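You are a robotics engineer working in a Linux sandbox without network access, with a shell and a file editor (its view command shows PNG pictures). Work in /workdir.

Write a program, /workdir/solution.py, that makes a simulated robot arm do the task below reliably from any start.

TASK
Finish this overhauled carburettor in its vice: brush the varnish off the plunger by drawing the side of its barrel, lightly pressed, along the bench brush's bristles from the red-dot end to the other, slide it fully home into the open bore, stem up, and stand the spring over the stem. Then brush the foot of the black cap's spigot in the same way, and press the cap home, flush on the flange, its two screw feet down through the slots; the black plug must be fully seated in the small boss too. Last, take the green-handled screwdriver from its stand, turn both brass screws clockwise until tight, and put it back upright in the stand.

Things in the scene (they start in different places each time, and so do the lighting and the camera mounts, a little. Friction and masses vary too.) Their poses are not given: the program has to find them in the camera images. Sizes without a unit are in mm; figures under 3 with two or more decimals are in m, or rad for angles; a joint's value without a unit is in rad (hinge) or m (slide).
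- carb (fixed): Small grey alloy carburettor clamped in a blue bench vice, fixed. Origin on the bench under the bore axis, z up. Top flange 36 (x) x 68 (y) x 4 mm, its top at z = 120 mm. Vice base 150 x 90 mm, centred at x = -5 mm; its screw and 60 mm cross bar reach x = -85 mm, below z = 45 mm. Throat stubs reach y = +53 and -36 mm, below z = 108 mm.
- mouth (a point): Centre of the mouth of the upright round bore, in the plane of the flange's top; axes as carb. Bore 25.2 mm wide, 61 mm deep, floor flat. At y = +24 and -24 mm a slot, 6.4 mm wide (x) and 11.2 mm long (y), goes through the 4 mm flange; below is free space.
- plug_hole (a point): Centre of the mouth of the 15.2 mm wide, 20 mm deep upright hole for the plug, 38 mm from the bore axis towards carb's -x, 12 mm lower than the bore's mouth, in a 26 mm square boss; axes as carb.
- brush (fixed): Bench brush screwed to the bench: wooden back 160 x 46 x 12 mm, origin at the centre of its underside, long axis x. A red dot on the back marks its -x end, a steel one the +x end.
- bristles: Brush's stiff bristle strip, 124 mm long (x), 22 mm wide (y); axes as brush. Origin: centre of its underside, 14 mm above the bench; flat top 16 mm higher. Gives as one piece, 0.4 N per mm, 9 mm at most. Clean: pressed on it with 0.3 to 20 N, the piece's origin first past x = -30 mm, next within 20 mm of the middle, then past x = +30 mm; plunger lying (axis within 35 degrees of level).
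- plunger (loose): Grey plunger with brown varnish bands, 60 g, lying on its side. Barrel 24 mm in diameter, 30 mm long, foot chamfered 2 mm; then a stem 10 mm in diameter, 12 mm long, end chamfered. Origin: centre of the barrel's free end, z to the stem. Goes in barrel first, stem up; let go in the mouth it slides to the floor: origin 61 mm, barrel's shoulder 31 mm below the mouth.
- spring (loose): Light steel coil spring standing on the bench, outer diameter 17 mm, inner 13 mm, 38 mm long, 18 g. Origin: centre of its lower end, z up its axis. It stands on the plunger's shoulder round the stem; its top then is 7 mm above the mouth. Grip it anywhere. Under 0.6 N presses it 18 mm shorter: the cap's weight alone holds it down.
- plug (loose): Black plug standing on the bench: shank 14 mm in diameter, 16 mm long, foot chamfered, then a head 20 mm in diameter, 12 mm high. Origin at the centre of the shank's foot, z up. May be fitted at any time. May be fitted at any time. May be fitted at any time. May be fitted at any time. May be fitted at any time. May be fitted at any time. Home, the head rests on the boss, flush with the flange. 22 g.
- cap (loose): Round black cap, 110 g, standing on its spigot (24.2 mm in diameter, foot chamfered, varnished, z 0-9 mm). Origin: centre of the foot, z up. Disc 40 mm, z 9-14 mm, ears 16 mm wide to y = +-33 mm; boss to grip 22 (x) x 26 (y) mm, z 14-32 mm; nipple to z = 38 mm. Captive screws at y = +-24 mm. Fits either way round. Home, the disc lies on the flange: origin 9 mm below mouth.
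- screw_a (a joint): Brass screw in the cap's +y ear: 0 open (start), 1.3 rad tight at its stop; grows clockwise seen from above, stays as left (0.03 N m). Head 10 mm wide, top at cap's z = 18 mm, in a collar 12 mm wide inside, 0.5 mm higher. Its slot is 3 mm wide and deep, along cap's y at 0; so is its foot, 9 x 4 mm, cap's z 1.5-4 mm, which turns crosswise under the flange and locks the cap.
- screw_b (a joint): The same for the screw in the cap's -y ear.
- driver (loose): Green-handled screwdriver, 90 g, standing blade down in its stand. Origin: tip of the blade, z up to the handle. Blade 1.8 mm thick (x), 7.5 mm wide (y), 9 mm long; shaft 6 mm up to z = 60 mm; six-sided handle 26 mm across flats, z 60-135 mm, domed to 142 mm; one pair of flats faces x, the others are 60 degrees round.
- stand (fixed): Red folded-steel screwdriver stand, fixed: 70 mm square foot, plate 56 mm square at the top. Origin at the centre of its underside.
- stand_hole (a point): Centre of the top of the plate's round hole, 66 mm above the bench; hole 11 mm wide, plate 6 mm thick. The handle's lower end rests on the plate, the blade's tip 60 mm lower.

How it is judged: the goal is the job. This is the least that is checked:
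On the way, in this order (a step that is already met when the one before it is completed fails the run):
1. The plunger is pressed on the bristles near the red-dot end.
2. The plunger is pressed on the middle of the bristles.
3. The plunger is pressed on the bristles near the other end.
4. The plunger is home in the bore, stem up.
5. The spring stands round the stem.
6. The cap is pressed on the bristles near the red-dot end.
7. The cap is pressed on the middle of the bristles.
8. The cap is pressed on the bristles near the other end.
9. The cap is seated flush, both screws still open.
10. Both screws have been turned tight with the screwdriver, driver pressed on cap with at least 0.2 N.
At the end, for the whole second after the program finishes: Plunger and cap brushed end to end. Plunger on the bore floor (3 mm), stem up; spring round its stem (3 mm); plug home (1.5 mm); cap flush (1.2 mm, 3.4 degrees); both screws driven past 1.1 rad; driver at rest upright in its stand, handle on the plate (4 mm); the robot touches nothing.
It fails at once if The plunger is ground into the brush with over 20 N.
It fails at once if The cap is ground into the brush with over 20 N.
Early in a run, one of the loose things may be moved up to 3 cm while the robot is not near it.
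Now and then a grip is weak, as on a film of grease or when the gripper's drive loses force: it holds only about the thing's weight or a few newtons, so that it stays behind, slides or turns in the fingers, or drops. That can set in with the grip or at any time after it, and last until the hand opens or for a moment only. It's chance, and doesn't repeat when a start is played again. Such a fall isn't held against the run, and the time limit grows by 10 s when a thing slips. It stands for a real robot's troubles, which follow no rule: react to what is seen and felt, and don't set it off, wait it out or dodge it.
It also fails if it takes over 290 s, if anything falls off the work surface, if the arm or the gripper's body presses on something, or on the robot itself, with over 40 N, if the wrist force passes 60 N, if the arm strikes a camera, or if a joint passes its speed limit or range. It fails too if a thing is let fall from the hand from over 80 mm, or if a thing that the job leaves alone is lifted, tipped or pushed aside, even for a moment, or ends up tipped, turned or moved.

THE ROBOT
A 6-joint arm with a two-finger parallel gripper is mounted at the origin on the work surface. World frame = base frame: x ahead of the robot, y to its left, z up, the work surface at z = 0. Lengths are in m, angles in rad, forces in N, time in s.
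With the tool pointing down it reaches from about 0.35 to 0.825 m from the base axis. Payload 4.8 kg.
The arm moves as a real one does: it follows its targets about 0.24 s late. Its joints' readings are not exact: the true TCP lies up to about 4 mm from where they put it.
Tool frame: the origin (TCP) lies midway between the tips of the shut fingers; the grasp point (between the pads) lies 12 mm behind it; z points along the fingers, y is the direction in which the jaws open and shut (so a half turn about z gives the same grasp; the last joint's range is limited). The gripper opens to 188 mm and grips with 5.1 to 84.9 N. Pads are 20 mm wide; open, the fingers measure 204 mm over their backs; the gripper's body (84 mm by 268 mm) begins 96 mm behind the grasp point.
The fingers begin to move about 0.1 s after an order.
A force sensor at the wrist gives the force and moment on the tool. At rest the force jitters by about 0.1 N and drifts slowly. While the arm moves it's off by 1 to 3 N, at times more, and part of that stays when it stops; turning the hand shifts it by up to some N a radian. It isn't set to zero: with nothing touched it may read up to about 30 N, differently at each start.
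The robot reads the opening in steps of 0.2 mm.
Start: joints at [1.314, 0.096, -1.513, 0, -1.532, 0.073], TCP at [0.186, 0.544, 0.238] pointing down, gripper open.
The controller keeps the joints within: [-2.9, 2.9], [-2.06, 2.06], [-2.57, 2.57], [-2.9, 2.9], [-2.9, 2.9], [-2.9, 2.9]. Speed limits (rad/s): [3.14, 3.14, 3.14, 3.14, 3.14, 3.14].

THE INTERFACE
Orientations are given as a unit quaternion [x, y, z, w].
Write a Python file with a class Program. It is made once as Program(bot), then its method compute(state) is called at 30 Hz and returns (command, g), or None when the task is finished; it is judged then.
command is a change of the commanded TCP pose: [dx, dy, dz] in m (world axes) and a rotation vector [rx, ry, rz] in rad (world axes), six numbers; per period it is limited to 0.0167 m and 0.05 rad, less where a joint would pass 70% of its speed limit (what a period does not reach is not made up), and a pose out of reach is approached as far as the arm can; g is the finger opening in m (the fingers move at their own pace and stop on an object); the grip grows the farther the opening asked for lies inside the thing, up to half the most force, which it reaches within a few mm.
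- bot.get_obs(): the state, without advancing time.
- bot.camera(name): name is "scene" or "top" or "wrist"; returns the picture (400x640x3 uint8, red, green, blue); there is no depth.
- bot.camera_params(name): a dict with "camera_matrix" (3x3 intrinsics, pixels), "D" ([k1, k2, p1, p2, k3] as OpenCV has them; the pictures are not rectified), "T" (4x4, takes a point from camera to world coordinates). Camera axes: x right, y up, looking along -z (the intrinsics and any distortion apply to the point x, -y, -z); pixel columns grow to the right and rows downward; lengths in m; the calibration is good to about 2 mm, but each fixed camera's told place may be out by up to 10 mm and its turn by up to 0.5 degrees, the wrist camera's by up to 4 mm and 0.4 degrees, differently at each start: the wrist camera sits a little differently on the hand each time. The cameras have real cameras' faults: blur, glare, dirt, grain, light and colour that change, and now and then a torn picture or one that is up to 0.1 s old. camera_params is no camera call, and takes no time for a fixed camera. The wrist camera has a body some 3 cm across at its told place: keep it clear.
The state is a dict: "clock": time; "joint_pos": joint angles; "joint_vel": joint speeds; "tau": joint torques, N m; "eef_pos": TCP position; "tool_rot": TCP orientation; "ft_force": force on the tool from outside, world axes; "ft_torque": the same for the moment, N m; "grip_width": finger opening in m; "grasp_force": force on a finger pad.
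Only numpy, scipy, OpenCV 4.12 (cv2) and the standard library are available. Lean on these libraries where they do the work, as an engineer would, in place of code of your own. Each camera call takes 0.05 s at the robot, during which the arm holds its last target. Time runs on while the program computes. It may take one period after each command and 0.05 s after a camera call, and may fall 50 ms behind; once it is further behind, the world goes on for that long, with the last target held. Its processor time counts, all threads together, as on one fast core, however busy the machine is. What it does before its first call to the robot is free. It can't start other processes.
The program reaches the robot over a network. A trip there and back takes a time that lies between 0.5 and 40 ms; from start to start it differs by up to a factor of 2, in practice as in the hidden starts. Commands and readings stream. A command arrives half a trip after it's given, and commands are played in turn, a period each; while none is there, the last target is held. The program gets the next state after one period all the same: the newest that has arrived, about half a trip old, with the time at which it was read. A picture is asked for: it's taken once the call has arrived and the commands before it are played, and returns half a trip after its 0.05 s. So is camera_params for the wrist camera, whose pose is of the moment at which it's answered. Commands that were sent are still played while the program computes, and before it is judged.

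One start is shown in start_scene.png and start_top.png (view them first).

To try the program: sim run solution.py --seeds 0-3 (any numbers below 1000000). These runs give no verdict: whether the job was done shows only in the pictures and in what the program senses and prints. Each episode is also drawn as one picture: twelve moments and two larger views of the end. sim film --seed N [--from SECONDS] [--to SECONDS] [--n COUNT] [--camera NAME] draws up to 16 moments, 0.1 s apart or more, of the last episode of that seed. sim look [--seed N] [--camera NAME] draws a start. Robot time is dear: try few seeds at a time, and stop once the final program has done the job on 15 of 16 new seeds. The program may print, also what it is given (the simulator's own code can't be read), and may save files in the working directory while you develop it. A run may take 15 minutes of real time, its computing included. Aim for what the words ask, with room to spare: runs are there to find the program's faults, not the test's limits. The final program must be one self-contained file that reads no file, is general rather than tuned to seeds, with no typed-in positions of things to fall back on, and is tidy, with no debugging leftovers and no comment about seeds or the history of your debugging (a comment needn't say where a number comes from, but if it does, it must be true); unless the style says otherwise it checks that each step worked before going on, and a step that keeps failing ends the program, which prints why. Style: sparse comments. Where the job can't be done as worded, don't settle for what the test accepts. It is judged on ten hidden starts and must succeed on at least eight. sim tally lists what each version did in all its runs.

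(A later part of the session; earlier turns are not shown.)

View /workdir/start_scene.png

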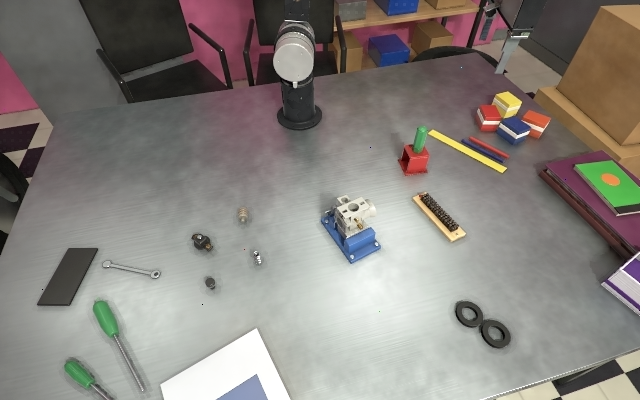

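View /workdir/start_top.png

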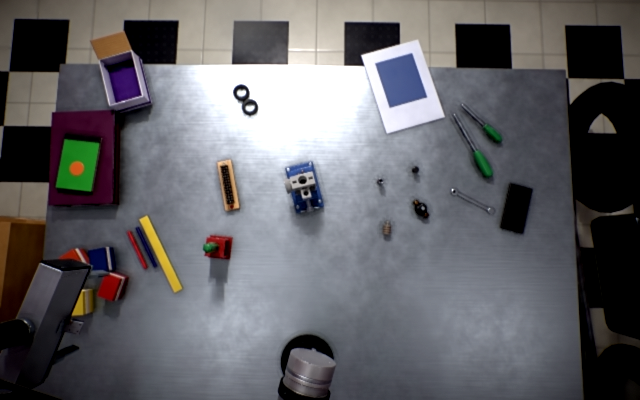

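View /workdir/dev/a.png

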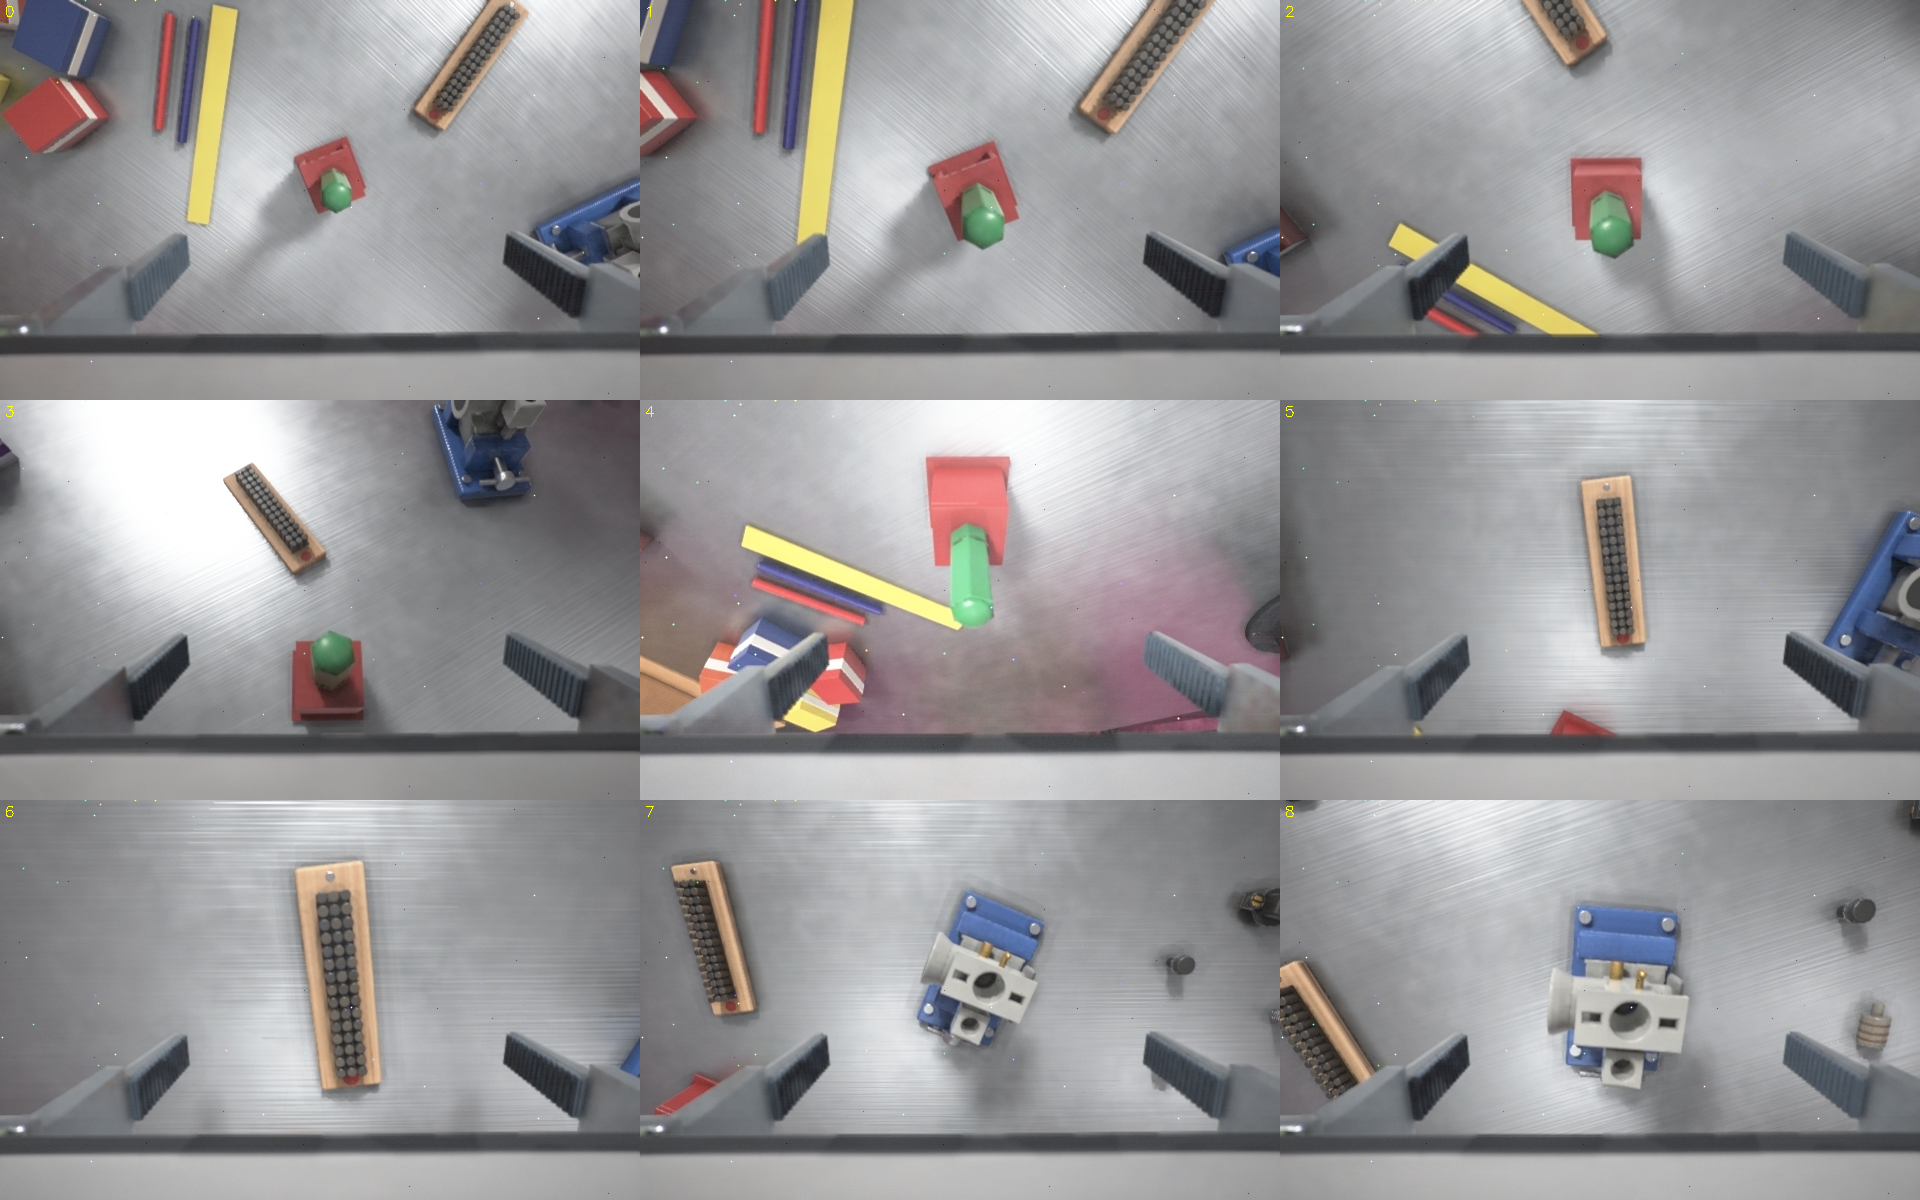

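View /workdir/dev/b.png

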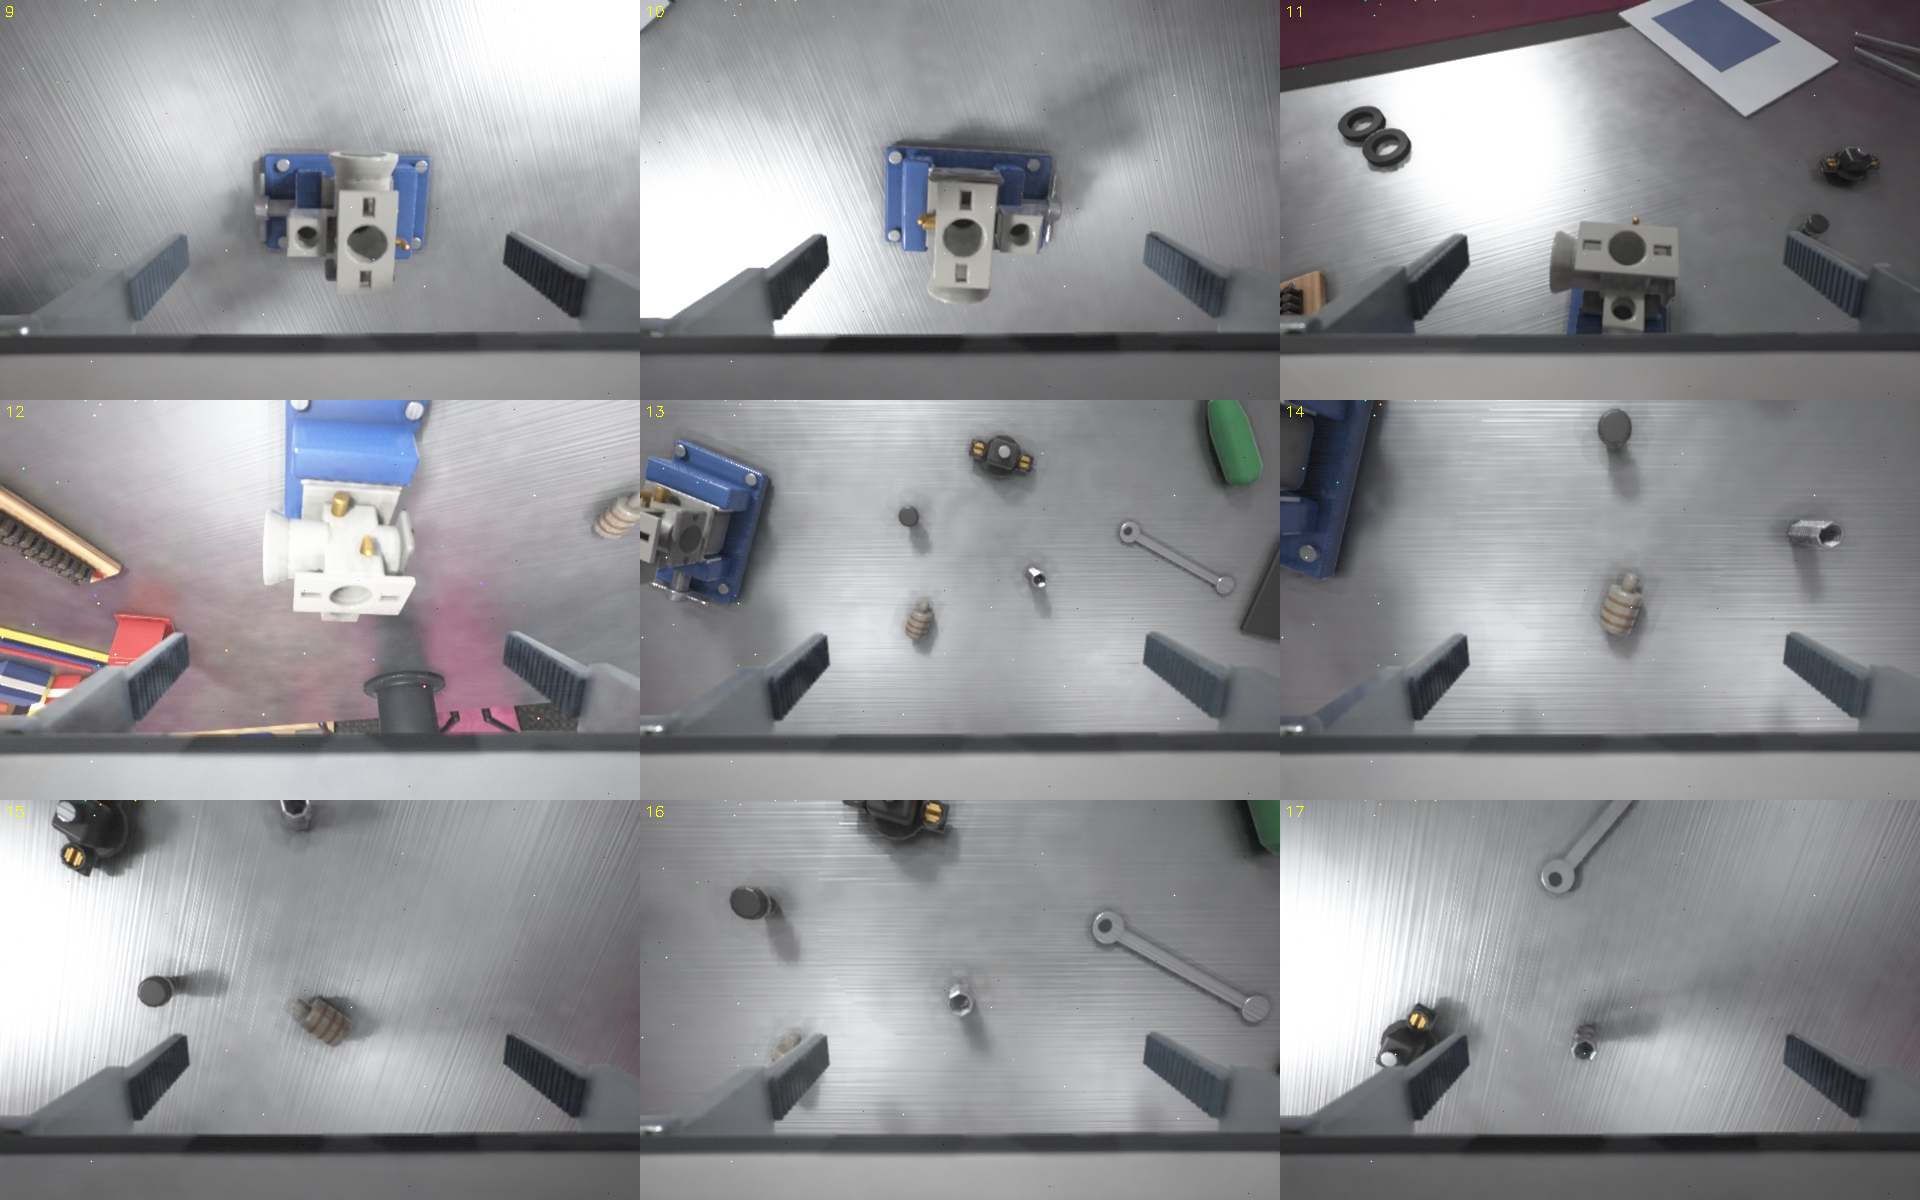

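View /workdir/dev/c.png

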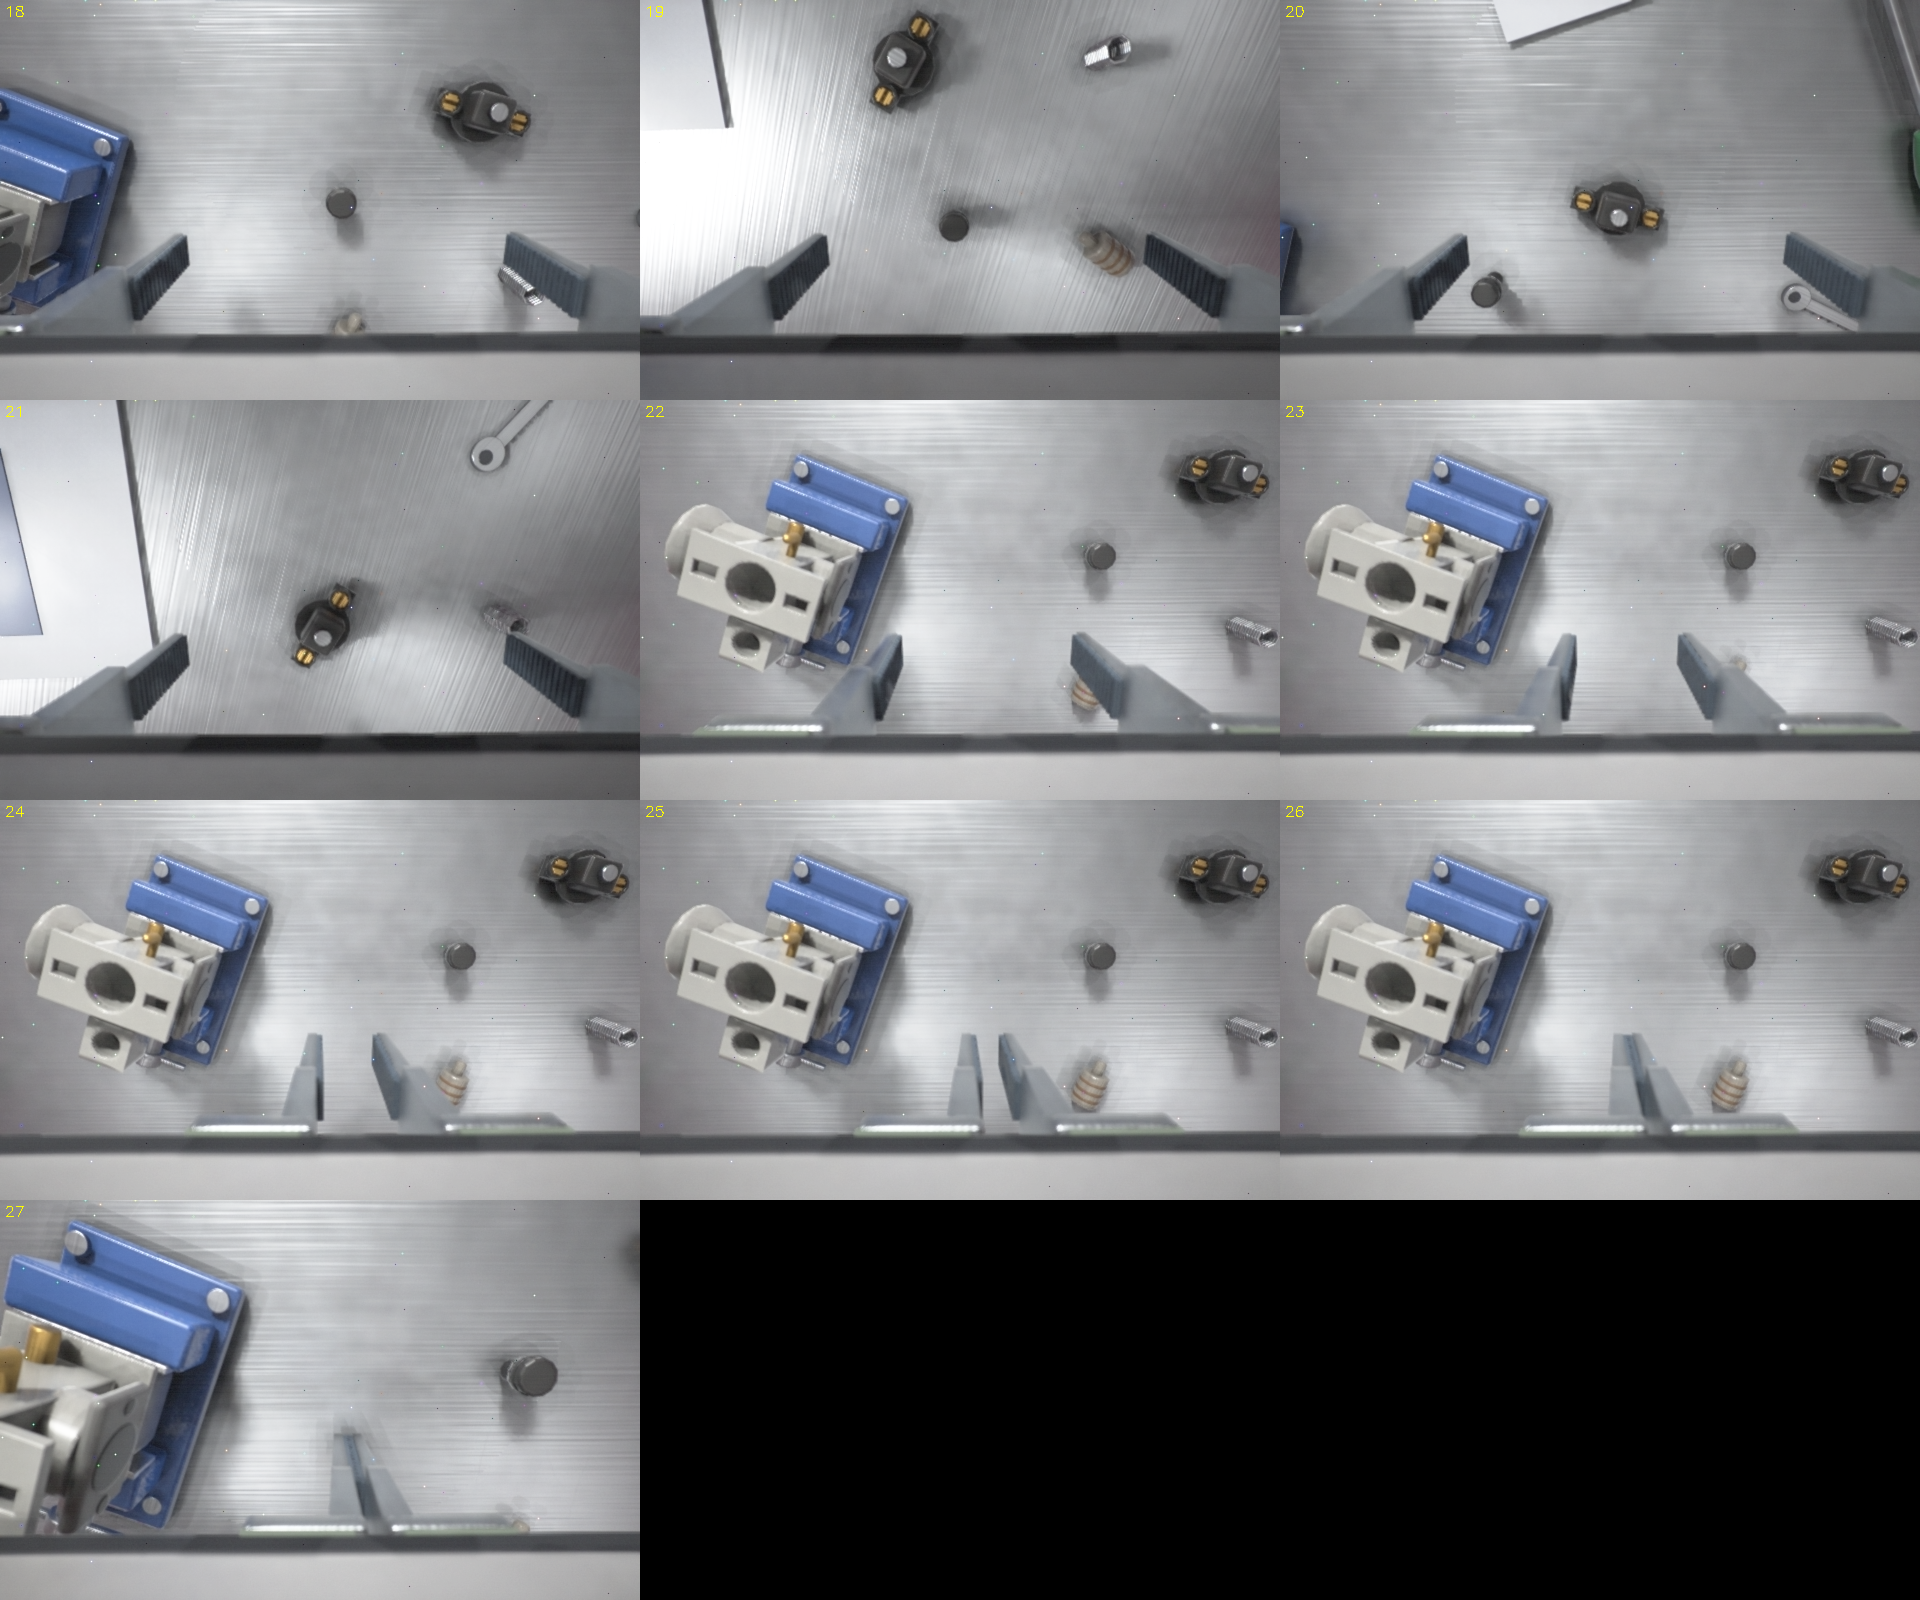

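```bash
cd /workdir/dev; python3 -c "import matplotlib" ; cat > an1.py <<'E'
import pickle,numpy as np
from scipy.spatial.transform import Rotation as R
from scipy.optimize import least_squares
np.set_printoptions(precision=3,suppress=True,linewidth=200)
l,p=pickle.load(open('d/p1.pkl','rb'))
for st,c,q,g in l[:70:3]: print(round(st['clock'],3),st['eef_pos']*1e3,c*1e3,st['ft_force'])
for st,c,q,g in l:
    if st['clock']>67.6 and round(st['clock']*30)%2==0: print(round(st['clock'],3),st['eef_pos']*1e3,c*1e3,st['ft_force'],st['ft_torque'])
for st,c,q,g in l:
    if 58.6<st['clock']<59.6: print(round(st['clock'],3),st['grip_width'],g)
# screw axes at zero configuration
Q=np.array([s[0]['joint_pos'] for s in l[::10]]);P=np.array([s[0]['eef_pos'] for s in l[::10]]);RR=R.from_quat([s[0]['tool_rot'] for s in l[::10]])
import itertools
best=[]
for sg in itertools.product([1,-1],repeat=5):
  ax=np.array([[0,0,1],[0,sg[0],0],[0,sg[1],0],[0,0,sg[2]],[0,sg[3],0],[0,0,sg[4]]],float)
  r=R.identity(len(Q))
  for i in range(6): r=r*R.from_rotvec(Q[:,i:i+1]*ax[i])
  d=r.inv()*RR; best.append(((d*d.mean().inv()).magnitude().max(),sg,d.mean().as_matrix()))
best.sort(key=lambda a:a[0]);print(best[0]);sg=best[0][1]
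ax=np.array([[0,0,1],[0,sg[0],0],[0,sg[1],0],[0,0,sg[2]],[0,sg[3],0],[0,0,sg[4]]],float)
r=R.identity(len(Q));A=[r.as_matrix()]
for i in range(6): r=r*R.from_rotvec(Q[:,i:i+1]*ax[i]);A.append(r.as_matrix())
A=np.concatenate(A,2).reshape(-1,21);x=np.linalg.lstsq(A,P.ravel(),rcond=1e-6)[0];print(x.reshape(7,3).round(4)*1e3,abs(A@x-P.ravel()).max())
for t,im,cp,st in p[:12]:
    T=np.eye(4);T[:3,:3]=R.from_quat(st['tool_rot']).as_matrix();T[:3,3]=st['eef_pos'];H=np.linalg.inv(T)@cp['T'];print(H[:3,3]*1e3,R.from_matrix(H[:3,:3]).as_rotvec()*1e3)
E
python3 an1.py
```

View /workdir/pics/film_3_0.png

```text
0.0 [185.164 545.545 238.125] [185.164 545.545 238.125] [  8.333  16.184 -27.118]
0.1 [185.153 545.554 238.166] [187.612 542.307 238.29 ] [  8.331  16.034 -27.088]
0.2 [185.165 545.512 238.938] [194.479 533.225 238.754] [  7.435  16.69  -27.768]
0.3 [186.229 543.882 241.441] [205.048 519.248 239.468] [  7.527  16.975 -26.004]
0.4 [193.17  534.794 241.223] [218.603 501.321 240.383] [  7.478  16.761 -26.574]
0.5 [203.405 521.591 241.112] [234.427 480.394 241.452] [  7.904  16.819 -26.804]
0.6 [216.611 504.906 241.601] [251.803 457.414 242.626] [  7.249  16.337 -27.288]
0.7 [231.696 485.775 242.69 ] [270.015 433.328 243.855] [  7.089  16.46  -27.103]
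0.8 [248.349 464.445 243.95 ] [288.347 409.084 245.093] [  7.619  16.754 -27.836]
0.9 [265.975 441.67  245.236] [306.082 385.629 246.291] [  7.805  15.535 -27.502]
1.0 [283.859 418.339 246.496] [322.503 363.913 247.4  ] [  8.928  16.355 -28.106]
1.1 [301.297 395.372 247.679] [336.894 344.881 248.372] [  8.976  15.927 -27.573]
1.2 [317.648 373.64  248.751] [348.538 329.481 249.158] [  9.994  16.956 -27.742]
1.3 [332.841 353.486 249.694] [356.718 318.662 249.711] [  7.688  15.587 -27.466]
1.4 [346.842 334.98  250.516] [360.719 313.371 249.981] [ 11.882  14.55  -27.574]
1.5 [355.1   323.145 251.076] [361. 313. 250.] [ 10.459  15.205 -27.076]
1.6 [359.382 316.509 250.983] [361. 313. 250.] [  9.499  16.023 -27.289]
1.7 [361.127 313.508 250.732] [361. 313. 250.] [  9.143  15.69  -27.429]
1.8 [361.735 312.322 250.558] [361. 313. 250.] [  9.098  16.026 -27.474]
1.9 [361.906 311.899 250.467] [361. 313. 250.] [  9.277  16.219 -27.426]
2.0 [361.959 311.731 250.417] [361. 313. 250.] [  9.147  15.897 -27.231]
2.1 [361.978 311.623 250.369] [361. 313. 250.] [  9.137  16.053 -27.461]
2.267 [362.052 311.489 250.353] [361.    313.    244.265] [  9.022  16.059 -27.324]
2.367 [361.577 310.875 249.14 ] [361.  313.  220.3] [  8.289  15.879 -26.524]
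67.608 [ 501.065 -131.547    5.463] [ 500.  -130.     4.4] [  9.276  15.134 -26.74 ] [ 0.268 -0.277 -0.056]
67.675 [ 501.066 -131.541    5.257] [ 500.  -130.     4.2] [  9.618  14.87  -26.995] [ 0.262 -0.279 -0.051]
67.742 [ 501.076 -131.539    5.077] [ 500. -130.    4.] [  9.736  15.22  -26.878] [ 0.27  -0.279 -0.057]
67.808 [ 501.082 -131.54     4.873] [ 500.  -130.     3.8] [  9.781  14.928 -27.192] [ 0.267 -0.284 -0.053]
67.875 [ 501.064 -131.536    4.669] [ 500.  -130.     3.6] [  9.662  14.843 -25.503] [ 0.392 -0.288 -0.056]
67.942 [ 501.189 -131.553    4.663] [ 500.  -130.     3.4] [  9.1    15.009 -25.089] [ 0.43  -0.266 -0.021]
68.008 [ 501.167 -131.544    4.659] [ 500.  -130.     3.2] [  9.287  14.99  -24.147] [ 0.517 -0.271 -0.021]
68.075 [ 501.138 -131.539    4.648] [ 500. -130.    3.] [  9.257  15.007 -23.032] [ 0.633 -0.298 -0.019]
68.142 [ 501.115 -131.523    4.643] [ 500.  -130.     2.8] [  9.067  14.779 -21.873] [ 0.723 -0.31  -0.027]
68.208 [ 501.082 -131.527    4.619] [ 500.  -130.     2.6] [  9.316  14.791 -20.372] [ 0.858 -0.334 -0.038]
68.275 [ 501.067 -131.522    4.621] [ 500.  -130.     2.4] [  9.306  14.886 -19.612] [ 0.941 -0.334 -0.031]
68.342 [ 501.029 -131.507    4.604] [ 500.  -130.     2.2] [  9.155  14.772 -18.791] [ 1.034 -0.363 -0.04 ]
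68.408 [ 501.023 -131.501    4.606] [ 500.  -130.     2.1] [  9.662  14.533 -17.806] [ 1.105 -0.369 -0.024]
68.475 [ 501.005 -131.489    4.591] [ 500.  -130.     2.1] [  9.228  14.605 -16.64 ] [ 1.203 -0.364 -0.025]
68.542 [ 501.022 -131.494    4.585] [ 500.  -130.     2.1] [  8.902  14.798 -16.071] [ 1.29  -0.328  0.005]
68.608 [ 501.018 -131.493    4.568] [ 500.  -130.     2.1] [  8.739  14.469 -15.62 ] [ 1.328 -0.311  0.038]
68.675 [ 501.025 -131.492    4.566] [ 500.  -130.     2.1] [  8.524  14.33  -15.105] [ 1.348 -0.303  0.047]
68.742 [ 501.042 -131.513    4.579] [ 500.  -130.     2.1] [  8.7    14.71  -15.082] [ 1.371 -0.289  0.046]
68.808 [ 501.047 -131.491    4.584] [ 500.  -130.     2.1] [  8.344  14.656 -15.083] [ 1.375 -0.285  0.046]
68.875 [ 501.034 -131.506    4.581] [ 500.  -130.     2.1] [  8.33   14.763 -14.917] [ 1.376 -0.286  0.053]
68.942 [ 501.039 -131.488    4.569] [ 500.  -130.     2.1] [  8.491  14.653 -14.838] [ 1.386 -0.282  0.057]
69.008 [ 501.035 -131.488    4.573] [ 500.  -130.     2.1] [  8.343  14.378 -14.927] [ 1.391 -0.276  0.068]
69.075 [ 501.029 -131.495    4.569] [ 500.  -130.     2.1] [  8.082  14.688 -14.77 ] [ 1.386 -0.281  0.056]
69.2 [ 501.032 -131.498    4.57 ] [ 500.126 -130.       2.1  ] [  8.288  14.355 -15.117] [ 1.401 -0.282  0.058]
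69.267 [ 501.04  -131.5      4.584] [ 500.417 -130.       2.1  ] [  8.138  14.642 -14.439] [ 1.416 -0.277  0.064]
69.333 [ 501.059 -131.497    4.581] [ 500.741 -130.       2.1  ] [  8.062  14.435 -13.915] [ 1.493 -0.257  0.088]
69.4 [ 501.053 -131.487    4.56 ] [ 500.966 -130.       2.1  ] [  7.387  14.673 -12.213] [ 1.667 -0.225  0.129]
69.467 [ 501.059 -131.49     4.544] [ 501.  -130.     2.1] [  7.02   14.927 -10.187] [ 1.875 -0.173  0.193]
69.533 [ 501.055 -131.476    4.521] [ 501.  -130.     2.1] [ 6.41  14.688 -8.556] [ 2.047 -0.129  0.235]
69.6 [ 501.061 -131.479    4.521] [ 501.  -130.     2.1] [ 6.399 15.115 -7.381] [ 2.167 -0.102  0.27 ]
69.667 [ 501.081 -131.495    4.52 ] [ 501.  -130.     2.1] [ 5.958 15.092 -6.791] [ 2.226 -0.11   0.281]
69.733 [ 501.079 -131.473    4.507] [ 501.  -130.     2.1] [ 5.961 14.641 -6.47 ] [ 2.268 -0.086  0.286]
69.8 [ 501.077 -131.47     4.508] [ 501.  -130.     2.1] [ 6.015 14.485 -6.341] [ 2.29  -0.084  0.303]
69.867 [ 501.096 -131.482    4.51 ] [ 501.  -130.     2.1] [ 6.002 14.657 -6.255] [ 2.307 -0.088  0.299]
69.933 [ 501.079 -131.479    4.498] [ 501.  -130.     2.1] [ 5.882 15.015 -5.921] [ 2.308 -0.09   0.303]
70.0 [ 501.091 -131.479    4.516] [ 501.  -130.     2.1] [ 5.923 14.867 -5.792] [ 2.321 -0.085  0.303]
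70.067 [ 501.101 -131.486    4.516] [ 501.  -130.     2.1] [ 5.771 14.908 -5.97 ] [ 2.321 -0.077  0.313]
70.133 [ 501.085 -131.465    4.51 ] [ 501.  -130.     2.1] [ 5.886 15.102 -5.913] [ 2.322 -0.088  0.307]
70.2 [ 501.093 -131.48     4.519] [ 501.  -130.     2.1] [ 5.928 14.711 -5.996] [ 2.326 -0.081  0.314]
70.267 [ 501.074 -131.48     4.509] [ 501.  -130.     2.1] [ 6.047 14.727 -5.801] [ 2.31  -0.089  0.302]
70.333 [ 501.096 -131.47     4.521] [ 501.  -130.     2.1] [ 5.729 14.723 -5.896] [ 2.326 -0.083  0.297]
70.4 [ 501.083 -131.475    4.506] [ 501.  -130.     2.1] [ 5.782 14.756 -5.747] [ 2.321 -0.087  0.304]
70.467 [ 501.091 -131.479    4.504] [ 501.    -130.       2.786] [ 5.904 14.942 -5.685] [ 2.315 -0.084  0.303]
70.533 [ 501.074 -131.48     4.512] [ 501.    -130.       7.285] [ 5.976 15.314 -6.014] [ 2.332 -0.079  0.309]
70.6 [ 501.085 -131.476    4.512] [ 501.   -130.     13.76] [ 5.991 14.937 -5.788] [ 2.326 -0.082  0.305]
70.667 [ 500.768 -131.434    4.564] [ 501.    -130.      19.576] [  9.424  14.472 -13.661] [ 1.566 -0.463 -0.07 ]
70.733 [ 500.59  -131.44     4.653] [ 501.  -130.    22.1] [  9.743  15.718 -25.25 ] [ 0.501 -0.318 -0.054]
70.8 [ 499.044 -131.282    6.204] [ 501.  -130.    22.1] [  8.48   14.854 -27.977] [ 0.263 -0.24  -0.049]
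70.867 [ 497.795 -131.076   10.315] [ 501.  -130.    22.1] [  9.597  15.077 -27.361] [ 0.267 -0.251 -0.061]
70.933 [ 498.751 -131.232   14.124] [ 501.  -130.    22.1] [  9.958  14.854 -27.027] [ 0.271 -0.286 -0.052]
71.0 [ 500.465 -131.542   16.943] [ 501.  -130.    22.1] [  8.756  14.866 -27.143] [ 0.268 -0.285 -0.046]
71.067 [ 502.064 -131.841   18.896] [ 501.  -130.    22.1] [ 10.151  15.178 -26.753] [ 0.237 -0.337 -0.046]
71.133 [ 502.024 -131.8     20.132] [ 501.  -130.    22.1] [  9.214  15.283 -27.129] [ 0.267 -0.275 -0.051]
71.2 [ 501.978 -131.799   20.893] [ 501.  -130.    22.1] [  9.44   15.172 -27.43 ] [ 0.269 -0.275 -0.049]
71.267 [ 502.007 -131.813   21.435] [ 501.  -130.    22.1] [  9.352  15.194 -27.124] [ 0.267 -0.269 -0.053]
71.333 [ 502.018 -131.832   21.775] [ 501.  -130.    22.1] [  9.267  15.408 -27.039] [ 0.26  -0.266 -0.053]
71.4 [ 502.043 -131.828   22.037] [ 501.  -130.    22.1] [  9.586  15.382 -27.107] [ 0.272 -0.271 -0.052]
71.467 [ 502.029 -131.811   22.166] [ 501.  -130.    22.1] [  9.537  15.363 -26.832] [ 0.261 -0.268 -0.043]
71.533 [ 502.039 -131.815   22.274] [ 501.  -130.    22.1] [  9.499  15.173 -26.751] [ 0.269 -0.269 -0.054]
71.6 [ 502.026 -131.811   22.332] [ 501.  -130.    22.1] [  9.243  15.127 -26.724] [ 0.277 -0.277 -0.055]
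71.667 [ 502.033 -131.817   22.368] [ 501.  -130.    22.1] [  9.512  15.247 -27.153] [ 0.264 -0.27  -0.051]
71.733 [ 502.004 -131.816   22.393] [ 501.  -130.    22.1] [  9.314  14.935 -26.752] [ 0.27  -0.272 -0.041]
58.633 0.188001 0.188
58.667 0.188001 0.188
58.7 0.188001 0.1
58.733 0.188001 0.1
58.767 0.188001 0.1
58.8 0.186313 0.1
58.833 0.181249 0.1
58.867 0.174708 0.1
58.9 0.16753400000000002 0.1
58.933 0.159727 0.1
58.967 0.15192 0.1
59.0 0.143902 0.1
59.033 0.135884 0.1
59.067 0.127866 0.1
59.1 0.11984800000000001 0.1
59.133 0.11183 0.1
59.167 0.105922 0.1
59.2 0.102968 0.1
59.233 0.101491 0.1
59.267 0.100647 0.1
59.3 0.100436 0.1
59.333 0.10022500000000001 0.1
59.367 0.100014 0.1
59.4 0.100014 0.1
59.433 0.100014 0.1
59.467 0.100014 0.1
59.5 0.100014 0.1
59.533 0.100014 0.1
59.567 0.100014 0.1
(np.float64(6.078251517672593e-16), (1, -1, 1, -1, 1), array([[-1., -0.,  0.],
       [ 0., -1., -0.],
       [ 0.,  0.,  1.]]))
[[ -0.   -0.  121.9]
 [  0.    3.6 121.9]
 [  0.    3.6 386.3]
 [ -0.    3.6 268.4]
 [ -0.  -26.3 268.4]
 [ -0.  -26.3 184.6]
 [  0.   -0.  184.6]] 1.1102230246251565e-15
[  72.96   -14.48  -201.203] [2097.943 2097.174  244.77 ]
[  72.977  -14.525 -201.032] [2097.886 2097.115  244.812]
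[  72.979  -14.617 -201.401] [2098.167 2097.355  244.973]
[  72.93   -14.497 -201.153] [2098.132 2097.324  244.127]
[  72.996  -14.551 -201.208] [2097.869 2097.091  245.085]
[  73.051  -14.535 -201.202] [2098.047 2097.117  244.691]
[  72.938  -14.524 -201.06 ] [2097.931 2097.069  244.76 ]
[  72.957  -14.466 -201.201] [2098.004 2097.184  244.705]
[  72.982  -14.54  -201.007] [2097.694 2097.155  244.886]
[  72.962  -14.541 -201.248] [2098.001 2097.124  244.681]
[  72.968  -14.542 -201.229] [2097.927 2097.253  244.875]
[  72.965  -14.529 -201.223] [2098.101 2097.214  244.721]
Traceback (most recent call last):
  File "<string>", line 1, in <module>
    import matplotlib
ModuleNotFoundError: No module named 'matplotlib'
```

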